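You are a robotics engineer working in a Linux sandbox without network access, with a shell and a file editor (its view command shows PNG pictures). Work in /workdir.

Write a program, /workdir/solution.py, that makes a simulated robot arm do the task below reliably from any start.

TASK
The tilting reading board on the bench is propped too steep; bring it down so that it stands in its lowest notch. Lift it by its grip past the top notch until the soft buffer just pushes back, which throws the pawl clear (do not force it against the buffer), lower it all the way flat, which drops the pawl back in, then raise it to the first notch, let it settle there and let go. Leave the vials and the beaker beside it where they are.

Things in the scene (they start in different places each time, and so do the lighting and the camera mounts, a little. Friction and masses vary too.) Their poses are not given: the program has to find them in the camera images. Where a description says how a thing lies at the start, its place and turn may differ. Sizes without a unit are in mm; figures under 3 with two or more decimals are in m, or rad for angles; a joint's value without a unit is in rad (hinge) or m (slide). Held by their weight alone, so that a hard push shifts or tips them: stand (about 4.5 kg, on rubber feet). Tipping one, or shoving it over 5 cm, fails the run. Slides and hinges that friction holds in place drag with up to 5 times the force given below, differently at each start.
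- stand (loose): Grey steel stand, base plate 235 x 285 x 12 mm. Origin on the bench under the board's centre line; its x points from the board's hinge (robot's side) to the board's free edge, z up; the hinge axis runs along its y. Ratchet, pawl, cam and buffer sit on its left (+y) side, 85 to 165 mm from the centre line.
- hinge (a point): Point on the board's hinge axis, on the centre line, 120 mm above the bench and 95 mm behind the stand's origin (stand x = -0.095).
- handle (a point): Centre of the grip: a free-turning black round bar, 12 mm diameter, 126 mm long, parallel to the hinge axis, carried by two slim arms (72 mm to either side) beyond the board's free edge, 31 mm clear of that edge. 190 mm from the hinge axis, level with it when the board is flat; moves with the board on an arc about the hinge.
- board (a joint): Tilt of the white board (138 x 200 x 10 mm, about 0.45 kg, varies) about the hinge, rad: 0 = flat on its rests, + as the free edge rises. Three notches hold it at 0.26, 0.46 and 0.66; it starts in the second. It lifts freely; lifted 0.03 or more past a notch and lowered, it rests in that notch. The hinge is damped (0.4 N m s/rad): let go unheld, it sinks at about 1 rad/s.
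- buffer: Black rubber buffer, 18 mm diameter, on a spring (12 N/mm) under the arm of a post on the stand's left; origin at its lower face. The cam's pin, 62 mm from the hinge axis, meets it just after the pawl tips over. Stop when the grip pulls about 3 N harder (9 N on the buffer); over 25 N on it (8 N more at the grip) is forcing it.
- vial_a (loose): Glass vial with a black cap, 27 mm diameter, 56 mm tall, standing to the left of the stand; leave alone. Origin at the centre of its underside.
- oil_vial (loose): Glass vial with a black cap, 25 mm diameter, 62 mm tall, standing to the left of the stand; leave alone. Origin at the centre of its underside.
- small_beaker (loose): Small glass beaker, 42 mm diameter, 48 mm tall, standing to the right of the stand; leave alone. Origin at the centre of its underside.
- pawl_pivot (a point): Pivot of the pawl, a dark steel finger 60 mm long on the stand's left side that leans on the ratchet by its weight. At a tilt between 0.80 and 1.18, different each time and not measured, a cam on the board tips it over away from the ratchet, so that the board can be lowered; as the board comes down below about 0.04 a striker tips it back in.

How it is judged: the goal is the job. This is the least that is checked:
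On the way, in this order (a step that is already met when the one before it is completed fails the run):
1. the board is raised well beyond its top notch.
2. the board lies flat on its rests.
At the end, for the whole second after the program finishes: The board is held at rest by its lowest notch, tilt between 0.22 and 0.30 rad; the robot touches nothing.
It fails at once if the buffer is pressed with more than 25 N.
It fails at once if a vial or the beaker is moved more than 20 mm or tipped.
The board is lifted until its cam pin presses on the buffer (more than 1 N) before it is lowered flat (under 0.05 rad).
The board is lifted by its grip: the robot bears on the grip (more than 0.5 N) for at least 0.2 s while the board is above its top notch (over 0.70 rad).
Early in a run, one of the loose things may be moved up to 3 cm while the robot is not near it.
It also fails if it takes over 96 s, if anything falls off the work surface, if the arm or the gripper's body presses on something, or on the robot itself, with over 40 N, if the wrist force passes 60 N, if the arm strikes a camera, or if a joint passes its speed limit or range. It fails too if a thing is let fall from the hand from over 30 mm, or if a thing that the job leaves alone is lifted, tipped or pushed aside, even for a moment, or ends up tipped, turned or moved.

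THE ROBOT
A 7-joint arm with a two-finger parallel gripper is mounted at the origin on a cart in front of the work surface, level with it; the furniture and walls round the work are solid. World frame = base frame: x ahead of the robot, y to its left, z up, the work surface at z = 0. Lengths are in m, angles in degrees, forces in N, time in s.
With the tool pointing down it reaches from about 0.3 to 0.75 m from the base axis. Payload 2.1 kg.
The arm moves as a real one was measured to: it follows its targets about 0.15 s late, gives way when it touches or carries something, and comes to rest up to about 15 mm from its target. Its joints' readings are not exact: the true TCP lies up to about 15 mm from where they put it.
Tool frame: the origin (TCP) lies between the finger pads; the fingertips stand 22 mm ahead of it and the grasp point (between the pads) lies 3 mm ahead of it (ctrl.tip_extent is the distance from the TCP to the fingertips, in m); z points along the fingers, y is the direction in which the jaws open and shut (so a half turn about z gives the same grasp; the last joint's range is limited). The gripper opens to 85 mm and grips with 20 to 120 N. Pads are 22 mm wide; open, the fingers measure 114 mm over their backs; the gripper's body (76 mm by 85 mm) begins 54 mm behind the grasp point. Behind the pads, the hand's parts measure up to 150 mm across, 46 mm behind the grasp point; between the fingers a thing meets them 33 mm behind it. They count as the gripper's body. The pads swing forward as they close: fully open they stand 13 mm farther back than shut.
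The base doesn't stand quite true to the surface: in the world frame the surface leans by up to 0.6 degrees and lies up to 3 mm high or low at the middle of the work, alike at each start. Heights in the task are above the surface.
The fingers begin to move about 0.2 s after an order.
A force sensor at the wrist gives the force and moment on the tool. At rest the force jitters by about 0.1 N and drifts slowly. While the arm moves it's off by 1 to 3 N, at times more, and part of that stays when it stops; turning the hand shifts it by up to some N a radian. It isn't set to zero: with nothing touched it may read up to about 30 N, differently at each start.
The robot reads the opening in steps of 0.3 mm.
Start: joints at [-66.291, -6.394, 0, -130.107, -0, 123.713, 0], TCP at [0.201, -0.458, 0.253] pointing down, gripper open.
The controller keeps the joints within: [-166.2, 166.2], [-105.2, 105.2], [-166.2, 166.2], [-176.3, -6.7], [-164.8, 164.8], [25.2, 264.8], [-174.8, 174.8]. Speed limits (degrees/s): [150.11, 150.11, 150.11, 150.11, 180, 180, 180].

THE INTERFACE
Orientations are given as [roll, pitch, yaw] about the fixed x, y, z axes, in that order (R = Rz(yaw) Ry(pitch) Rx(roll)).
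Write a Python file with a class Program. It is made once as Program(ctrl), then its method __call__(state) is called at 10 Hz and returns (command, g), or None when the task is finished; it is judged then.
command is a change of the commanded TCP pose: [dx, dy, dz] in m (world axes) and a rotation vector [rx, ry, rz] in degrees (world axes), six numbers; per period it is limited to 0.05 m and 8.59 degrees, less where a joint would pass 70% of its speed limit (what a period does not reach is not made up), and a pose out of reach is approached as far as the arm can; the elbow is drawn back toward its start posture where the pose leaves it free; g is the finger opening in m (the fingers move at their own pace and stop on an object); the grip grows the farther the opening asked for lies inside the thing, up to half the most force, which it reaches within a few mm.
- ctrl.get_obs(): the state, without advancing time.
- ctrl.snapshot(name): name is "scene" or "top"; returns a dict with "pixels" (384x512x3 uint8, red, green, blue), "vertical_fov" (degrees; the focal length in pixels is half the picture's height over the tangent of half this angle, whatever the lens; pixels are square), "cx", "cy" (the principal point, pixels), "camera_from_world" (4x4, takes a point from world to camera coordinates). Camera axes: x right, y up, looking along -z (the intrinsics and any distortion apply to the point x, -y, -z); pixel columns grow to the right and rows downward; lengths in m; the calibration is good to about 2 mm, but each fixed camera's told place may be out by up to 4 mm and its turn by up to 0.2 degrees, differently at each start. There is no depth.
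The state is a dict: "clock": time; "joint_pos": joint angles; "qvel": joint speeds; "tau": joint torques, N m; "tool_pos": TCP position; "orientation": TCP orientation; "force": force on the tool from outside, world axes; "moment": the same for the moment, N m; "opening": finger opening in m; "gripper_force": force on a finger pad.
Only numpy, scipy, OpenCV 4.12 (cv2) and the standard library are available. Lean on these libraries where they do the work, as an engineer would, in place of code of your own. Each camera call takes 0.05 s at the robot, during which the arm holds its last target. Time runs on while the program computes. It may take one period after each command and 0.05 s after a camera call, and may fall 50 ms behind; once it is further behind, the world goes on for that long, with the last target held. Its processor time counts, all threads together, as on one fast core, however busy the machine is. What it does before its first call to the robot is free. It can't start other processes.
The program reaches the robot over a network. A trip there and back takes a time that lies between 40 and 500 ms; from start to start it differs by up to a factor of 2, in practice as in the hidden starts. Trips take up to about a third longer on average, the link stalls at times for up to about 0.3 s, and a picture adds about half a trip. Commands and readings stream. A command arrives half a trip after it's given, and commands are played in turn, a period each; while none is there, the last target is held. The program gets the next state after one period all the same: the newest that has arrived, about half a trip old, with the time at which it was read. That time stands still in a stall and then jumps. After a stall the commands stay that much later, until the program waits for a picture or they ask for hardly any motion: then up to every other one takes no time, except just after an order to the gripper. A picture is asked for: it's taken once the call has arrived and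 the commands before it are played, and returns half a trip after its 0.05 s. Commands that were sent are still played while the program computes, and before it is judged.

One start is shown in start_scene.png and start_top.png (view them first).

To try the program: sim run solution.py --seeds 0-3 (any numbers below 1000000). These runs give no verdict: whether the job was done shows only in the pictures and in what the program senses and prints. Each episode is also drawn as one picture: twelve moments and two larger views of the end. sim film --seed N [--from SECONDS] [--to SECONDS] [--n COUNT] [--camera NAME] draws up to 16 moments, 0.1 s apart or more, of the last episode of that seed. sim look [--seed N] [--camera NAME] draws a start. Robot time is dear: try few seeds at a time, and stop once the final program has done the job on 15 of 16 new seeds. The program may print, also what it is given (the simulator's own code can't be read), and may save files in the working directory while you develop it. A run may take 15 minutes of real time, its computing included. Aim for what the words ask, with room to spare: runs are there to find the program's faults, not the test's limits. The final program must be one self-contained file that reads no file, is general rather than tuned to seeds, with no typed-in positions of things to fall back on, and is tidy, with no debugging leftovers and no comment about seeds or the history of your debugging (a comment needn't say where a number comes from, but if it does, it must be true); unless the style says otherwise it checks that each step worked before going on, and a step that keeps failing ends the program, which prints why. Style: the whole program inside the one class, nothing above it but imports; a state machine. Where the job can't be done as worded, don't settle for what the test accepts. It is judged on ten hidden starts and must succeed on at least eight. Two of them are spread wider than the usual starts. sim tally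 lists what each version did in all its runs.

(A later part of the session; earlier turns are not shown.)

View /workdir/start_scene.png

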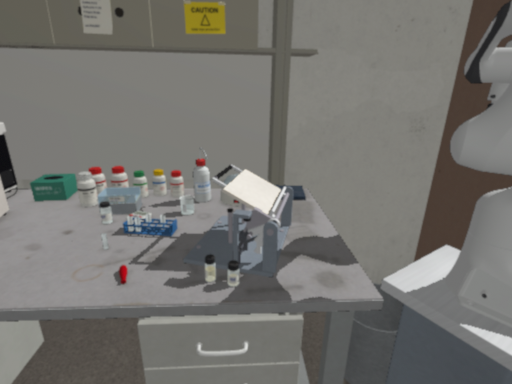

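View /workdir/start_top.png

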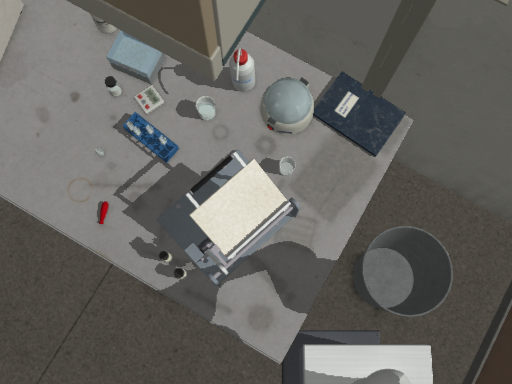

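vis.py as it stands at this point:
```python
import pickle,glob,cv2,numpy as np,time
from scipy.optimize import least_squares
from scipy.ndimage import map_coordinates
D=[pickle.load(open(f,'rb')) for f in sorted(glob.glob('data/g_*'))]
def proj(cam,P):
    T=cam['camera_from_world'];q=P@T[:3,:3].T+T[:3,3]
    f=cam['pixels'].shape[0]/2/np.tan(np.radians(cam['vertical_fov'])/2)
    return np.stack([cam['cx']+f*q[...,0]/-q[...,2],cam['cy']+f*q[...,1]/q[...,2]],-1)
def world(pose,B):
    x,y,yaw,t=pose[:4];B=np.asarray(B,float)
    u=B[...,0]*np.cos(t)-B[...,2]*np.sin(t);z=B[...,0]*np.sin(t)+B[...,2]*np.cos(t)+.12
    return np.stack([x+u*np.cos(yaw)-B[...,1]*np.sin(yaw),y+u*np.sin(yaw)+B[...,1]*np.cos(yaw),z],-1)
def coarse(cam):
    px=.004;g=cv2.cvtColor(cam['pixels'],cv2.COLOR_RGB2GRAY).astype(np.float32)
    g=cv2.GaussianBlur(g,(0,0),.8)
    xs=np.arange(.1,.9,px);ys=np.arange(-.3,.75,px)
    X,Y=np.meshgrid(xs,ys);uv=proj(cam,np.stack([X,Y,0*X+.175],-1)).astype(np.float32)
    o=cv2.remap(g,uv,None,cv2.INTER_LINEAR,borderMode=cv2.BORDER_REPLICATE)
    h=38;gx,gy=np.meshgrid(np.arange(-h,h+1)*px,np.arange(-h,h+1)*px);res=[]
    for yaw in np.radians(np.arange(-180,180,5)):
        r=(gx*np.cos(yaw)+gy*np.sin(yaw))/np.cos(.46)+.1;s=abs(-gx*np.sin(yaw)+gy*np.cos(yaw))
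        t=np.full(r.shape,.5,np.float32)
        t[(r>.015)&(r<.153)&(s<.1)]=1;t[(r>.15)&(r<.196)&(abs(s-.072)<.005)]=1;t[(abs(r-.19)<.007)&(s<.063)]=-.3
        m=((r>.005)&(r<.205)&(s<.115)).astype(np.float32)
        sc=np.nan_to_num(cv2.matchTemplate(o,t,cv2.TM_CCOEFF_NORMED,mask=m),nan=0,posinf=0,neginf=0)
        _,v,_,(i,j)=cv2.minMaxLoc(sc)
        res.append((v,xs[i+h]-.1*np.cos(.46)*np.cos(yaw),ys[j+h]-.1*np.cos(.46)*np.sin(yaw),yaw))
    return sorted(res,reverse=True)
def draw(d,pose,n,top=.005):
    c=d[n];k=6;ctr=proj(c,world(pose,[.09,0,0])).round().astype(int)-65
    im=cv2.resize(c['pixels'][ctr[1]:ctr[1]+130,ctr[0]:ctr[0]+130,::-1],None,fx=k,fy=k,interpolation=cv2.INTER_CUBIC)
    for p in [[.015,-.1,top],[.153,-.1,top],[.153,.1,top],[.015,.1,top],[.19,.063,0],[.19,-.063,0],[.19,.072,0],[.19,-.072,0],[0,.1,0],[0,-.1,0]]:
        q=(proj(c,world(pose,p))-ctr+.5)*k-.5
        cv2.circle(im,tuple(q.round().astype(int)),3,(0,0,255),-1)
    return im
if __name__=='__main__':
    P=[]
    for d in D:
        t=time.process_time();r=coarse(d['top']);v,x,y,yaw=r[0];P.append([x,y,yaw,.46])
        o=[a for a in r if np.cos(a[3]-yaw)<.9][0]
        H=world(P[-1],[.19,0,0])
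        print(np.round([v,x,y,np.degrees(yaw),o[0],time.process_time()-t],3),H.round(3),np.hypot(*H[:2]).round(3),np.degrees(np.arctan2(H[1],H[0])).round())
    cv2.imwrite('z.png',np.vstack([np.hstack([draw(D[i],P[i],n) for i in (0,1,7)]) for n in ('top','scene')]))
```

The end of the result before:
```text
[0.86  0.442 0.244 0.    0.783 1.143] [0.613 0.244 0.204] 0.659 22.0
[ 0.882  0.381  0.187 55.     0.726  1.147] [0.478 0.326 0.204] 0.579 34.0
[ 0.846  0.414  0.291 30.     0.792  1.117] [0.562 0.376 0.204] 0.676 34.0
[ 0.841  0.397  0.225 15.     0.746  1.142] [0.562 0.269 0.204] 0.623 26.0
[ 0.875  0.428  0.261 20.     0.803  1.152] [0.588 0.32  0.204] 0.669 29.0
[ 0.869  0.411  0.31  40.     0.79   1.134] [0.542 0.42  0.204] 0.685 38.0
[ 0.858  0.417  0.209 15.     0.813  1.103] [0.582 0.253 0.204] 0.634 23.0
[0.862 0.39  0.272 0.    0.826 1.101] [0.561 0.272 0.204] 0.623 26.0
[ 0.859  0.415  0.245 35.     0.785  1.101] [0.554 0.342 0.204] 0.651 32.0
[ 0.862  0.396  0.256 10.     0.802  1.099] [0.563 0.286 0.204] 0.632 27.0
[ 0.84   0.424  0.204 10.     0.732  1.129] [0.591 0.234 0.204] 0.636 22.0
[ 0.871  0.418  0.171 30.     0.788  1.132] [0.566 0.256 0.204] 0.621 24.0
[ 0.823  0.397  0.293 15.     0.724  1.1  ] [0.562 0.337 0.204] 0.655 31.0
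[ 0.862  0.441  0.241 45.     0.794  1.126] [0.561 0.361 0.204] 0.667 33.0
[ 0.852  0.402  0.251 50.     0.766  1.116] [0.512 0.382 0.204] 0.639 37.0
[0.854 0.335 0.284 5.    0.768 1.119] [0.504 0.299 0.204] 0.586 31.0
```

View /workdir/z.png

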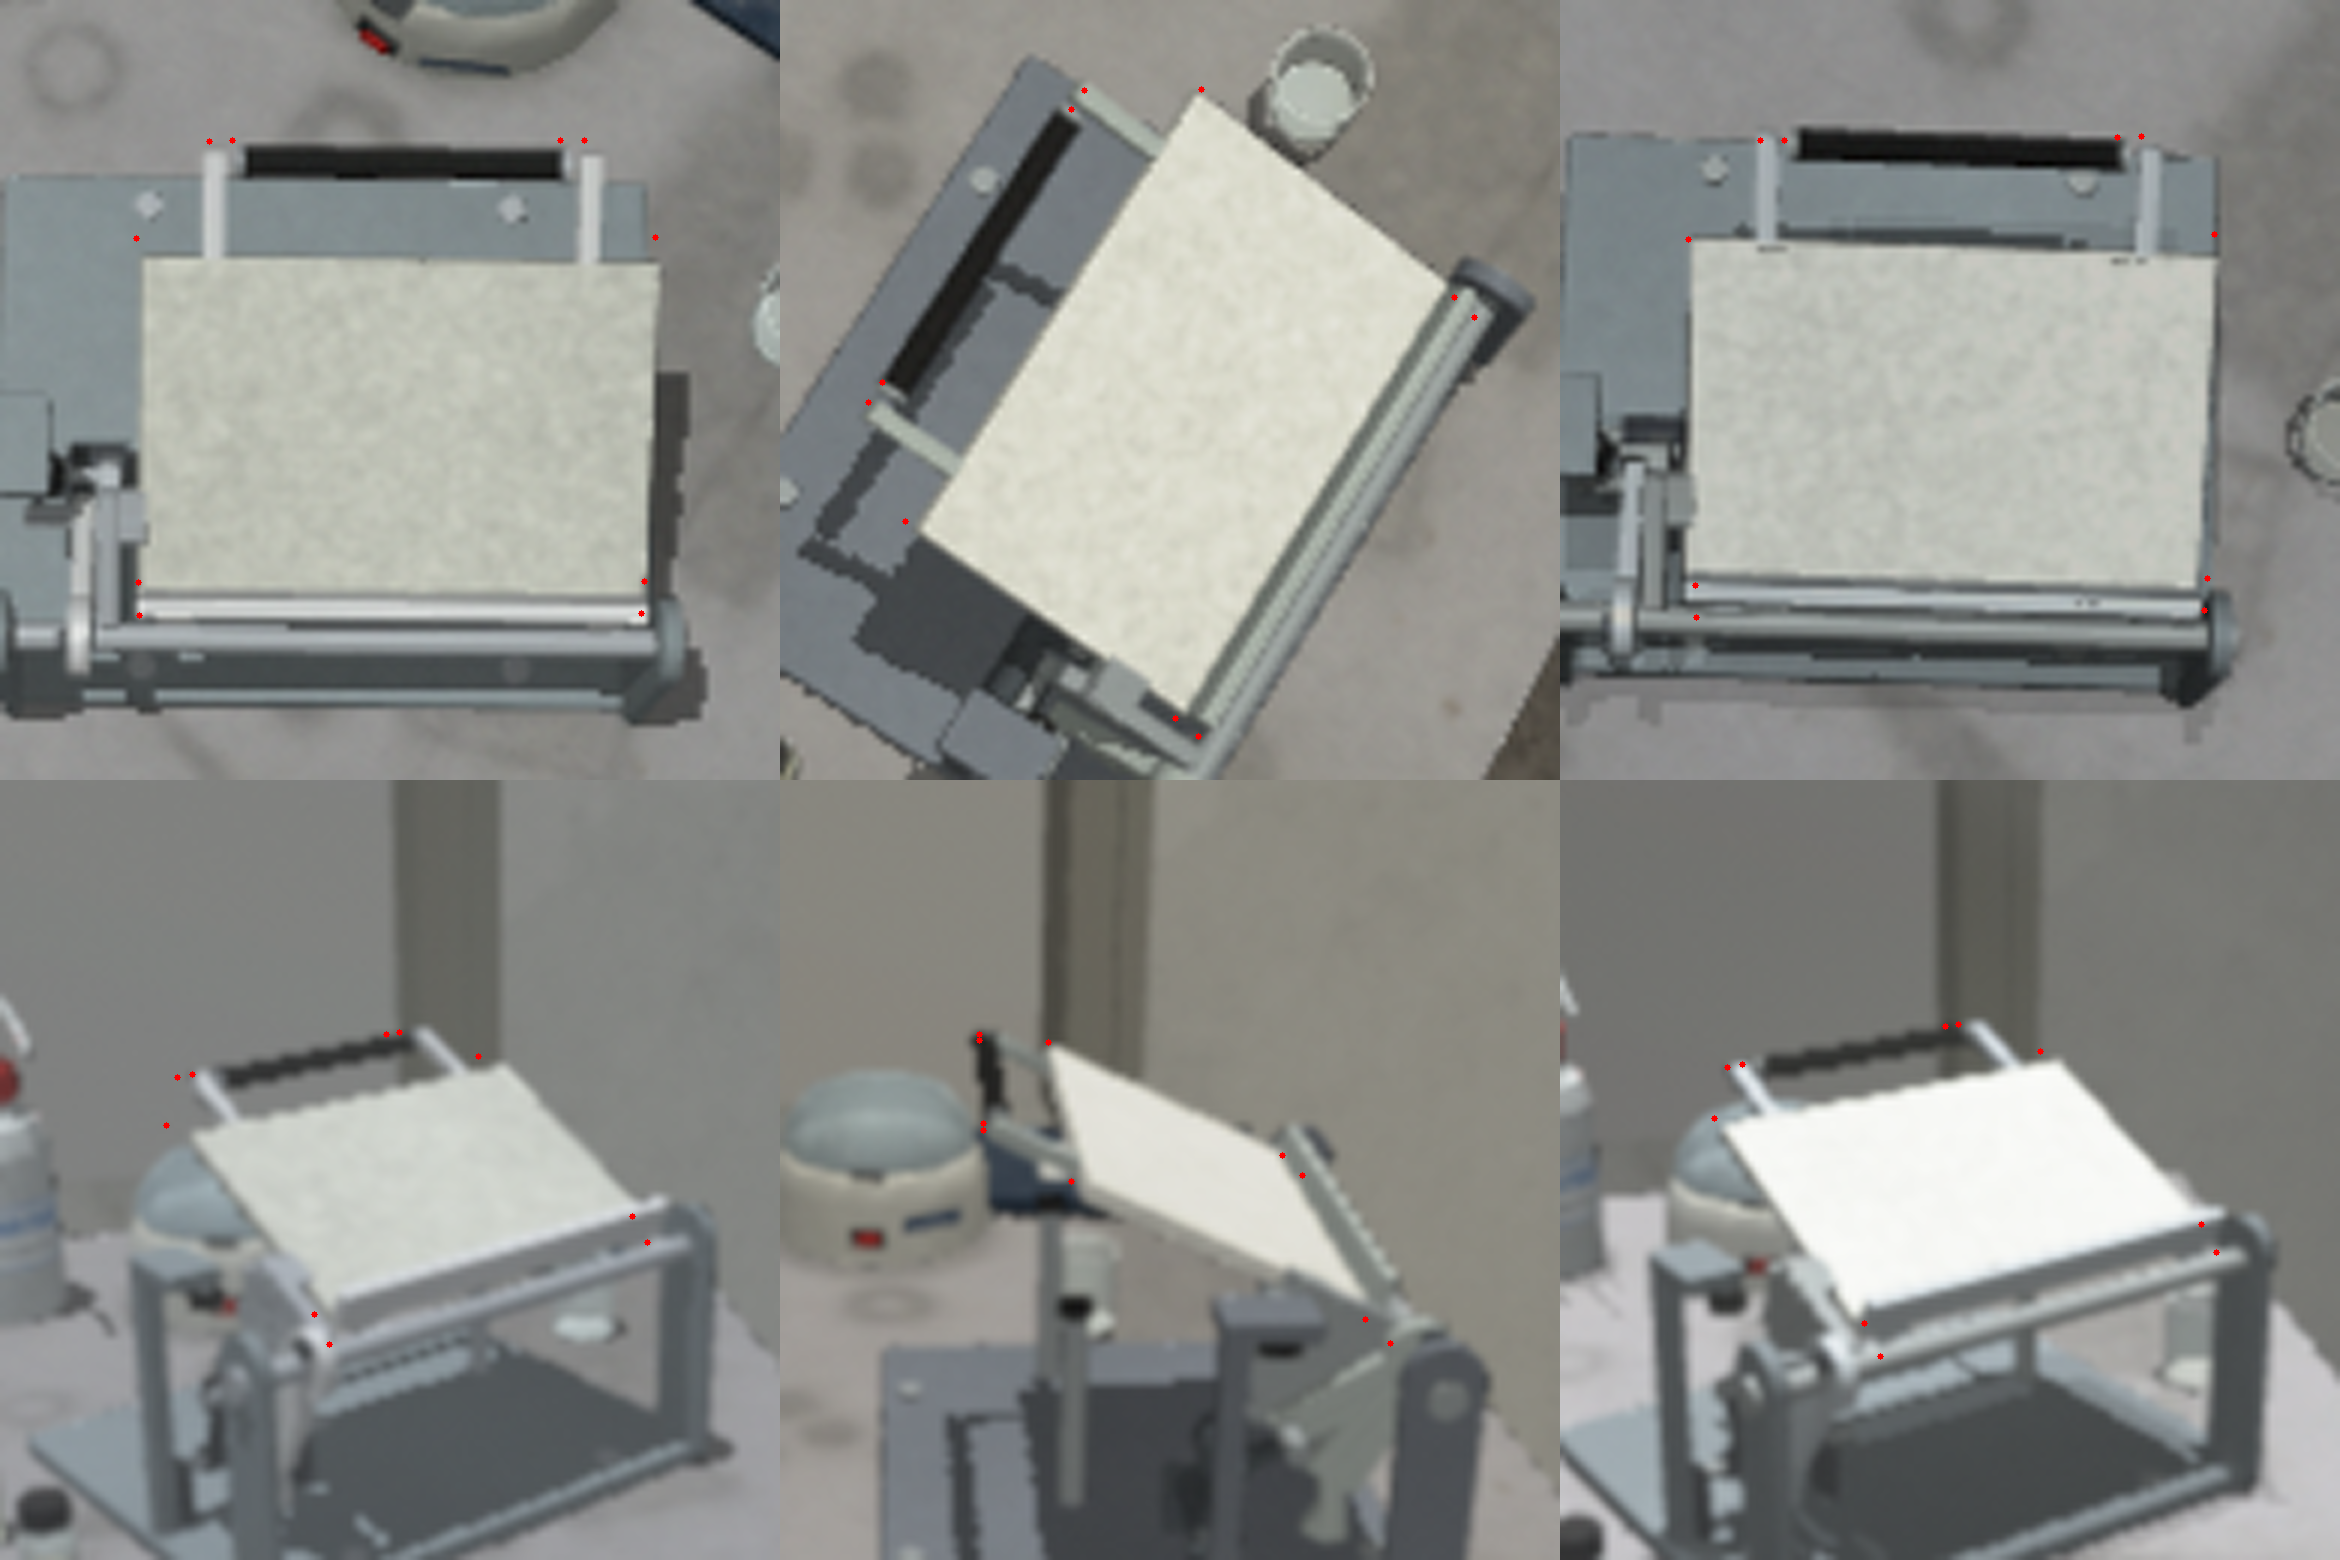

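```bash
cd /workdir; cat > vis2.py <<'E'
from vis import *
def model(h=.005,e=.153,w=.1):
    # a, b, n, kind(edge: +1 bright on left..., ridge)
    L=[([e,-.09,h],[e,.09,h],16,'edge'),([.03,-w,h],[.148,-w,h],10,'edge'),([.085,w,h],[.148,w,h],8,'edge'),
       ([.19,-.055,0],[.19,.055,0],14,'dark'),([.162,-.072,0],[.184,-.072,0],4,'bright'),([.162,.072,0],[.184,.072,0],4,'bright')]
    P=[];T=[];K=[];I=[]
    for i,(a,b,n,k) in enumerate(L):
        a=np.array(a);b=np.array(b)
        P+=list(np.linspace(a,b,n));T+=[(b-a)/np.linalg.norm(b-a)]*n;K+=[k]*n;I+=[i]*n
    return np.array(P),np.array(T),np.array(K),np.array(I)
def measure(cam,pose,M,rng):
    P,T,K,I=M;g=cv2.GaussianBlur(cv2.cvtColor(cam['pixels'],cv2.COLOR_RGB2GRAY).astype(np.float32),(0,0),.7)
    p=proj(cam,world(pose,P));t=proj(cam,world(pose,P+.001*T))-p;t/=np.linalg.norm(t,axis=1)[:,None]
    n=np.stack([-t[:,1],t[:,0]],1);c=proj(cam,world(pose,[.085,0,0]));n*=np.sign(((p-c)*n).sum(1))[:,None]
    s=np.arange(-rng,rng+.01,.1)
    def S(o):
        q=p[:,None]+(s+o)[None,:,None]*n[:,None]
        return sum(map_coordinates(g,[q[...,1]+a*t[:,1:],q[...,0]+a*t[:,:1]],order=1) for a in(-1,0,1))/3
    edge=S(-.75)-S(.75)
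    dark=np.minimum(S(-3.2)-S(-1.2),S(3.2)-S(1.2))*.5+ (S(-3.2)-S(-1.2)+S(3.2)-S(1.2))*.25
    br=S(-.5)+S(.5)-S(-2.5)-S(2.5)
    R=np.where((K=='edge')[:,None],edge,np.where((K=='dark')[:,None],dark,br/2))
    j=R.argmax(1);ok=(R.max(1)>6)&(j>0)&(j<len(s)-1)
    return p+s[j][:,None]*n,n,ok
def refine(d,pose,cams,M):
    pose=np.array(pose)
    for rng in (6,3,2):
        ms=[measure(d[c],pose,M,rng) for c in cams]
        def res(v):
            return np.concatenate([(((proj(d[c],world([*v,pose[3]],M[0]))-q)*n).sum(1)*ok) for c,(q,n,ok) in zip(cams,ms)])
        r=least_squares(res,pose[:3],loss='cauchy',f_scale=rng/5,x_scale=[.001,.001,.01]);pose[:3]=r.x
    return pose,r.fun,np.concatenate([m[2] for m in ms])
if __name__=='__main__':
    import os
    if not os.path.exists('c.npy'): np.save('c.npy',[[*coarse(d['top'])[0][1:],.46] for d in D])
    C=np.load('c.npy');np.set_printoptions(suppress=True,precision=2,linewidth=150)
    for h in (0,.005,.010):
        M=model(h);A=[];B=[];dd=[]
        for d,c in zip(D,C):
            p,r,ok=refine(d,c,['top'],M);p2,r2,ok2=refine(d,p,['scene'],M)
            A.append([np.median(r[M[3]==i]) for i in range(6)]+[ok.mean(),r.std()]);B.append([np.median(r2[M[3]==i]) for i in range(6)]+[ok2.mean(),r2.std()])
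            dd.append((p2-p)[:3]*[1e3,1e3,57])
        print(h,'top',np.mean(A,0),np.std(A,0),'\n scene',np.mean(B,0),np.std(B,0),'\n',np.mean(dd,0),np.std(dd,0))
    M=model(.005);P=[refine(d,c,['top'],M)[0] for d,c in zip(D,C)];np.save('p.npy',P)
    cv2.imwrite('z.png',np.vstack([np.hstack([draw(D[i],P[i],n) for i in (0,1,7)]) for n in ('top','scene')]))
E
python3 vis2.py
```

View /workdir/z.png

```text
0 top [ 0.13  0.12  0.1  -0.16 -0.14 -0.07  1.    0.21] [0.11 0.09 0.12 0.13 0.14 0.16 0.   0.05] 
 scene [-0.19 -0.45 -0.09  0.41  0.16 -0.11  0.99  0.44] [0.18 0.22 0.1  0.36 0.17 0.28 0.02 0.11] 
 [ 6.21 -5.77 -0.58] [8.21 4.99 0.48]
0.005 top [-0.1   0.34  0.19  0.11 -0.22  0.    1.    0.25] [0.13 0.12 0.14 0.13 0.17 0.15 0.   0.06] 
 scene [ 0.03  0.08 -0.15 -0.01 -0.62  0.96  0.98  0.43] [0.14 0.17 0.12 0.18 0.32 0.43 0.03 0.09] 
 [-1.67  0.7  -0.6 ] [8.09 4.61 0.56]
0.01 top [-0.4   0.55  0.24  0.36 -0.2  -0.01  1.    0.43] [0.22 0.19 0.18 0.14 0.13 0.14 0.   0.12] 
 scene [ 0.27  0.24 -0.01 -0.51 -0.45  0.08  0.87  0.52] [0.25 0.53 0.05 0.36 0.75 0.66 0.07 0.17] 
 [-9.4   7.34  0.32] [7.97 4.68 1.25]
```

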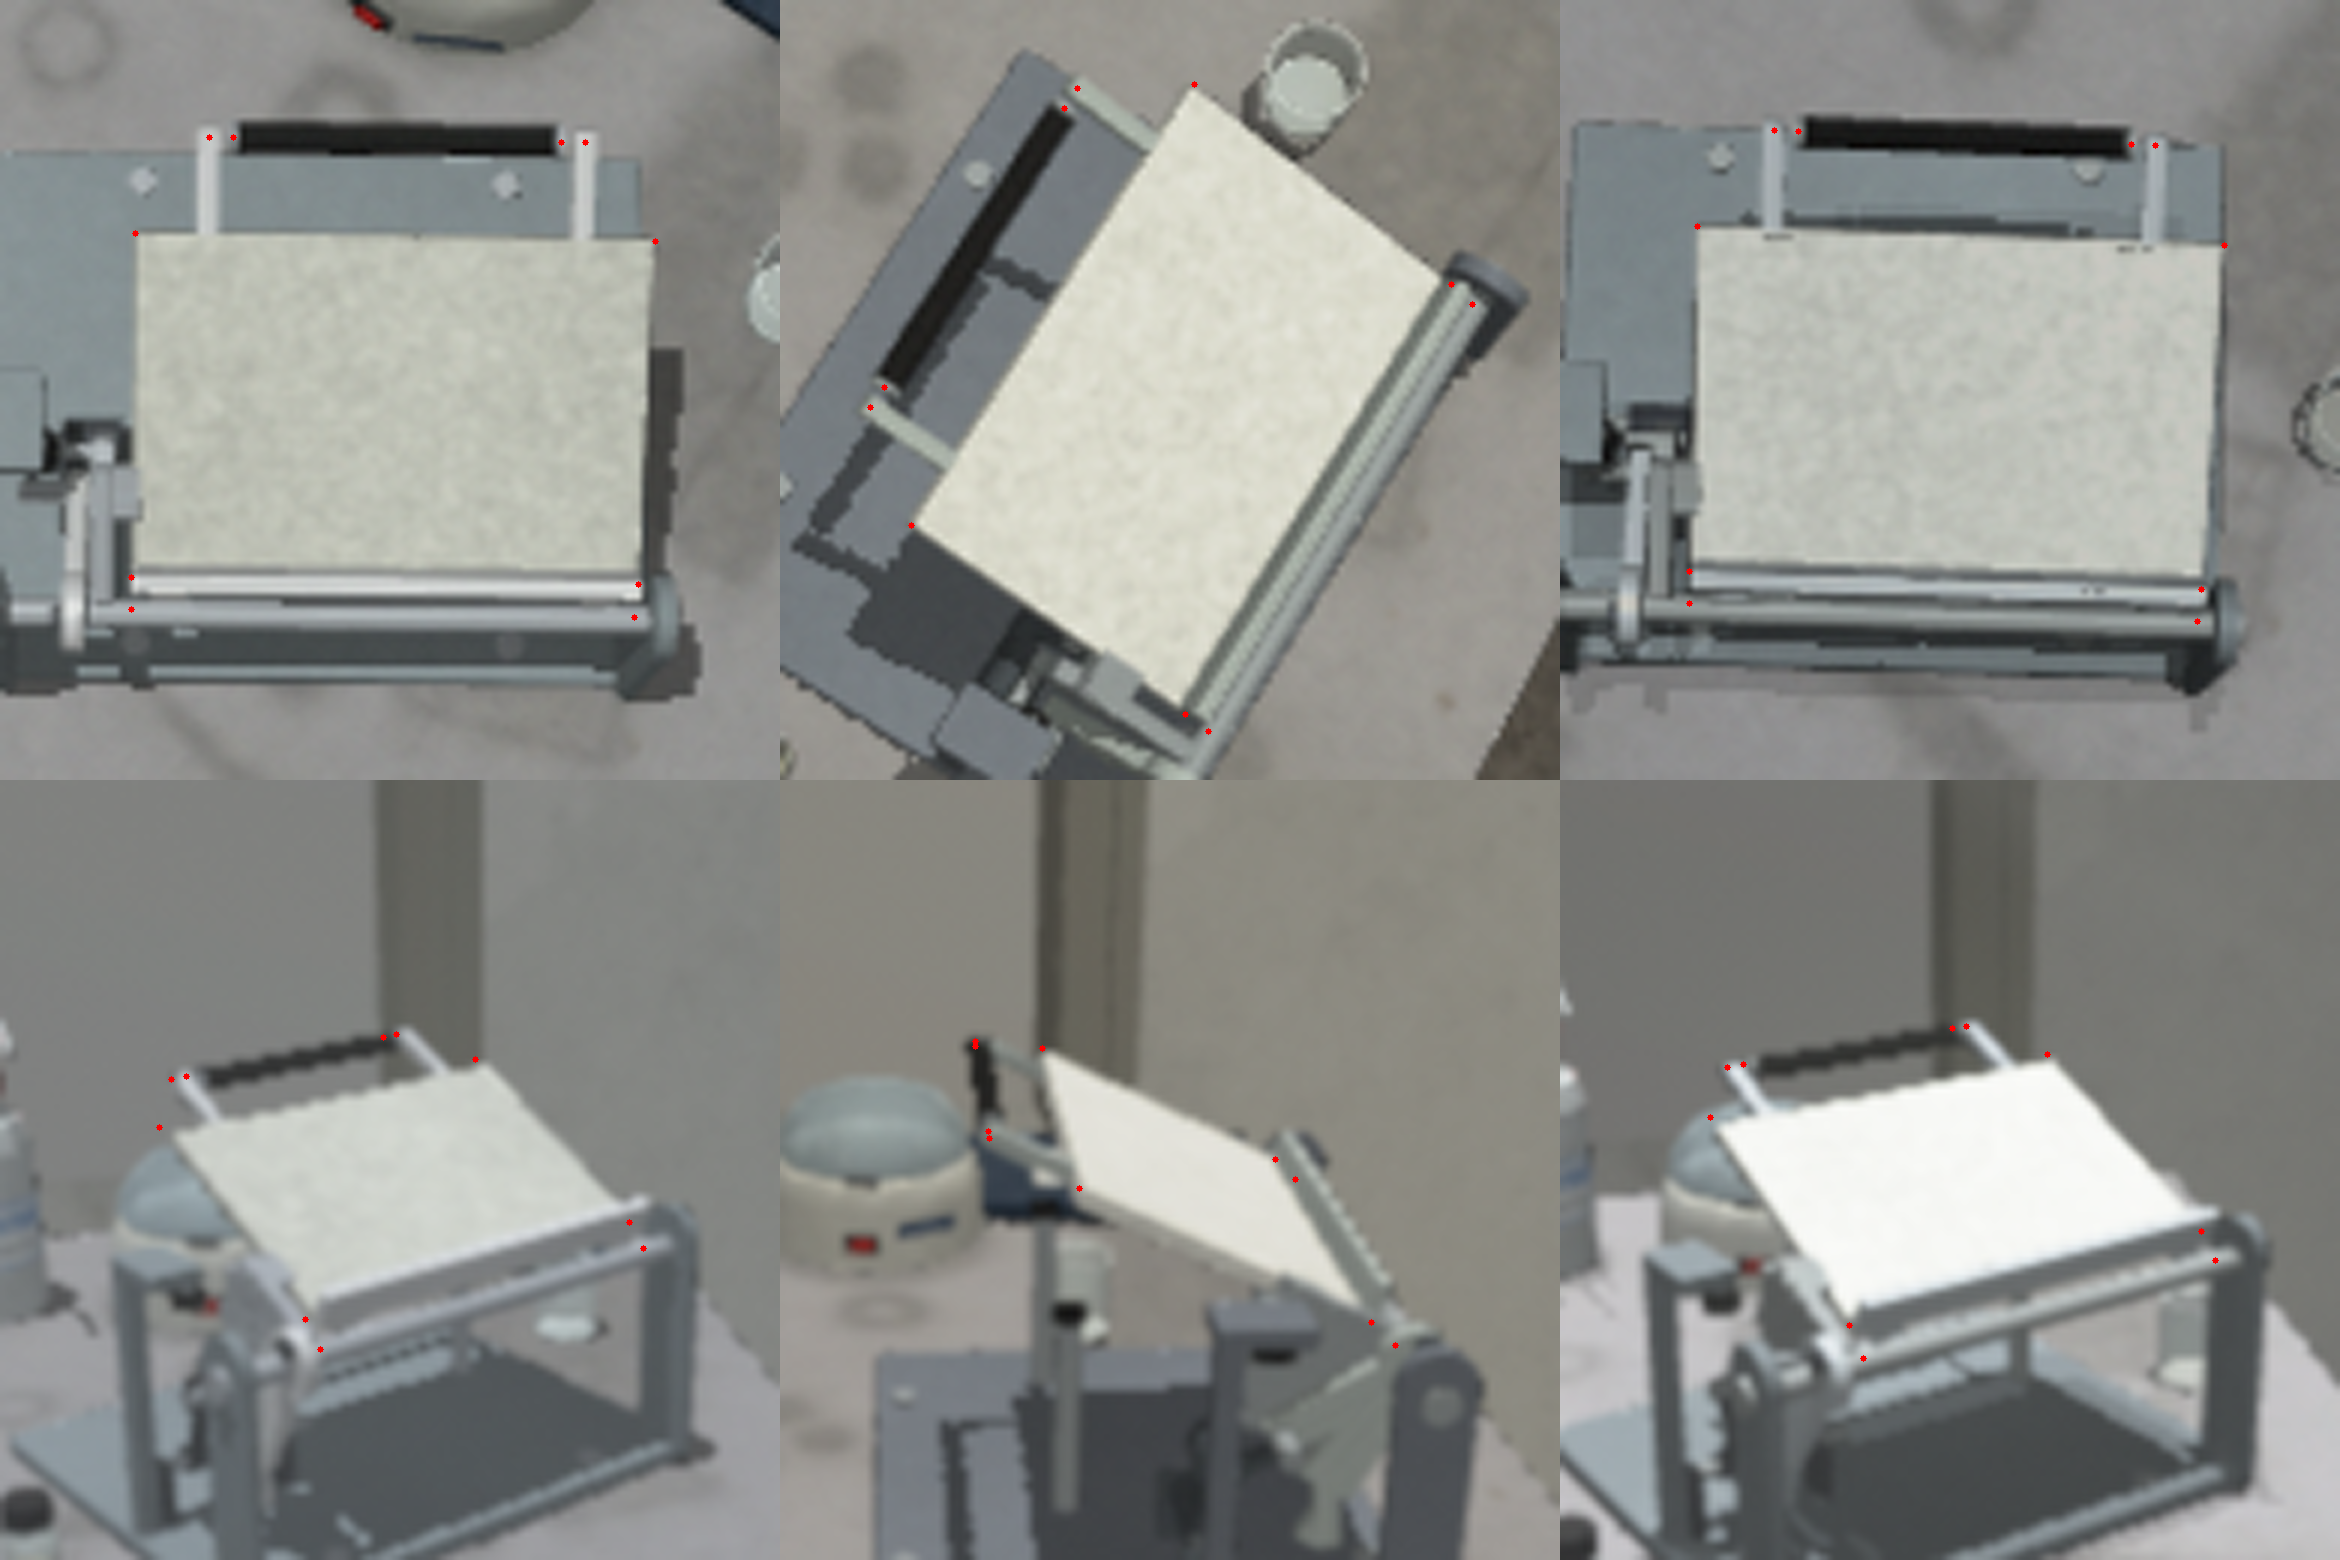

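```bash
cd /workdir; mkdir -p logs; python3 - <<'E'
v=open('vis.py').read().split("if __name__")[0].replace("D=[pickle.load(open(f,'rb')) for f in sorted(glob.glob('data/g_*'))]","")
v2=open('vis2.py').read().split("if __name__")[0].replace("from vis import *","")
open('head.txt','w').write(v+v2)
E
cat head.txt > exp1.py; cat >> exp1.py <<'E'
from scipy.spatial.transform import Rotation as Ro
class Program:
    def __init__(s,c):
        s.c=c;s.g=.085;s.log=[];s.pics=[];s.gen=None;s.tag=''
    def __call__(s,st):
        s.st=st
        if s.gen is None:
            s.p=np.array(st['tool_pos']);s.R=Ro.from_euler('xyz',st['orientation'],degrees=True);s.gen=s.run()
        try: p,R=next(s.gen)
        except StopIteration:
            pickle.dump((s.log,s.pics,s.pose),open('logs/e1.pkl','wb'));return None
        cmd=np.r_[p-s.p,(R*s.R.inv()).as_rotvec(degrees=True)];s.p=np.array(p);s.R=R
        s.log.append(dict(st,cmd=s.p.copy(),tag=s.tag));return cmd,s.g
    def wait(s,n):
        for i in range(n): yield s.p,s.R
    def go(s,p,v):
        a=s.p.copy();n=max(1,int(np.linalg.norm(p-a)/v*10*1.5))
        for i in range(1,n+1):
            u=i/n;yield a+(p-a)*(3*u*u-2*u**3),s.R
    def snap(s):
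        s.pics.append({'top':s.c.snapshot('top'),'scene':s.c.snapshot('scene'),'state':s.st,'tag':s.tag})
    def probe(s,d,v,dist,thr):
        f0=np.array(s.st['force'])
        for i in range(int(dist/v*10)):
            if -(s.st['force']-f0)@d>thr: break
            yield s.p+d*v*.1,s.R
        print(s.tag,s.st['clock'],s.loc(s.st['tool_pos']),s.loc(s.p),s.st['force']-f0)
    def loc(s,p): return ((p-s.H)@np.array([s.ex,s.ey,[0,0,1]]).T*1000).round(1)
    def run(s):
        s.snap();d=s.pics[0]
        s.pose=refine(d,[*coarse(d['top'])[0][1:],.46],['top'],model(.003))[0];yaw=s.pose[2]
        s.H=H=world(s.pose,[.19,0,0]);s.ex=ex=np.array([np.cos(yaw),np.sin(yaw),0]);s.ey=np.array([-ex[1],ex[0],0]);ez=np.array([0,0,1.])
        T=H+.06*ez-.015*ex;a=s.p.copy();R0=s.R;R1=Ro.from_euler('xyz',[np.pi,0,yaw-np.pi/2]);rv=(R1*R0.inv()).as_rotvec()
        s.tag='swing'
        for i in range(1,41):
            u=i/40;u=3*u*u-2*u**3;b=np.arctan2(a[1],a[0])*(1-u)+u*np.arctan2(T[1],T[0]);r=np.hypot(*a[:2])*(1-u)+u*np.hypot(*T[:2])
            yield np.array([r*np.cos(b),r*np.sin(b),a[2]*(1-u)+u*T[2]+.08*np.sin(np.pi*u)]),Ro.from_rotvec(rv*u)*R0
        s.tag='hover';yield from s.wait(15);s.snap();print(s.loc(s.st['tool_pos']),s.loc(s.p),s.st['orientation'])
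        s.tag='down';yield from s.probe(-ez,.012,.11,5)
        s.tag='hold';yield from s.wait(10);s.snap()
        s.tag='up';yield from s.go(s.p+.012*ez,.02);yield from s.wait(10)
        s.tag='in';yield from s.probe(-ex,.008,.05,4)
        s.tag='hold2';yield from s.wait(10);s.snap()
        s.tag='out';yield from s.go(s.p+.015*ex,.02);yield from s.wait(10)
        s.tag='up2';yield from s.go(s.p+.06*ez,.05);s.g=0;yield from s.wait(15);s.snap()
E
time sim run exp1.py --seeds 0
cat > plot.py <<'E'
import cv2,numpy as np
def plot(panels,t,tags,fn,W=1800,Hh=260):
    out=[];cols=[(0,0,220),(0,150,0),(220,0,0),(0,0,0),(200,0,200),(0,160,220)]
    X=lambda x:(60+(np.asarray(x)-t.min())/(t.max()-t.min())*(W-70)).astype(int)
    for name,Y in panels:
        Y=np.asarray(Y,float).reshape(len(t),-1);im=np.full((Hh,W,3),255,np.uint8);lo,hi=np.nanmin(Y),np.nanmax(Y)+1e-9
        y=lambda v:(Hh-20-(np.asarray(v)-lo)/(hi-lo)*(Hh-40)).astype(int)
        st=min([s for s in (.001,.002,.005,.01,.02,.05,.1,.2,.5,1,2,5,10,20,50,100,200) if (hi-lo)/s<11] or [500])
        for v in np.arange(np.ceil(lo/st)*st,hi,st):
            cv2.line(im,(60,int(y(v))),(W,int(y(v))),(220,220,220));cv2.putText(im,f'{v:.3g}',(2,int(y(v))+4),0,.4,(0,0,0))
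        for i in range(len(t)):
            if i==0 or tags[i]!=tags[i-1]:
                x=int(X(t[i]));cv2.line(im,(x,0),(x,Hh),(190,190,190));cv2.putText(im,f'{tags[i]}',(x+2,Hh-4),0,.4,(0,0,0));cv2.putText(im,f'{t[i]:.1f}',(x+2,26),0,.35,(0,0,0))
        for k in range(Y.shape[1]): cv2.polylines(im,[np.stack([X(t),y(Y[:,k])],1)],False,cols[k%6],1,cv2.LINE_AA)
        cv2.putText(im,name,(70,12),0,.5,(0,0,0));out.append(im)
    cv2.imwrite(fn,np.vstack(out))
E
cat > a1.py <<'E'
from vis import *;from plot import plot
L,pics,pose=pickle.load(open('logs/e1.pkl','rb'));L=L[38:]
A=lambda k:np.array([l[k] for l in L]);yaw=pose[2];B=np.array([[np.cos(yaw),np.sin(yaw),0],[-np.sin(yaw),np.cos(yaw),0],[0,0,1]]);H=world(pose,[.19,0,0])
plot([('pos',(A('tool_pos')-H)@B.T*1e3),('pos-cmd',np.clip((A('tool_pos')-A('cmd'))@B.T*1e3,-20,20)),('F',(A('force')-A('force')[15])@B.T),('M',(A('moment')-A('moment')[15])@B.T),('gf',A('gripper_force'))],A('clock'),A('tag'),'p.png')
def dr(d,n):
    c=d[n];k=4;ctr=proj(c,H).round().astype(int)-55
    im=cv2.resize(c['pixels'][ctr[1]:ctr[1]+110,ctr[0]:ctr[0]+110,::-1],None,fx=k,fy=k,interpolation=cv2.INTER_CUBIC)
    for p in (H,d['state']['tool_pos']):
        q=(proj(c,np.array(p))-ctr+.5)*k-.5;cv2.circle(im,tuple(q.round().astype(int)),3,(0,0,255),-1)
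    return im
cv2.imwrite('z.png',np.vstack([np.hstack([dr(d,n) for d in pics[1:]]) for n in('scene','top')]))
E
python3 a1.py; ls pics
```

View /workdir/p.png

View /workdir/z.png

```text
seed 0: ran (28.96 s, 0.25 s of it while the program computed)
  peaks (forces smoothed over 0.04 s; joint_speed as a share of its limit): {'wrist_N': 7.27, 'joint_speed': 0.25}
  printed:
    [-18.1  -4.5  58. ] [-15.   0.  60.] [179.3770003   -1.46578238 -90.45252944]
    down 13.4583 [-16.4  -3.3 -13.5] [-15.    0.  -22.8] [-0.08524271 -0.33061233  5.40662779]
    in 20.175 [-34.1  -1.4 -13.3] [-42.2  -0.  -10.8] [ 4.57161964  0.88946172 -2.05687157]
seed 0 drawn, picture: /workdir/pics/film_17_0.png
1 run
film_17_0.png
look_1.png

real	2m26.272s
user	0m0.057s
sys	0m0.035s
```

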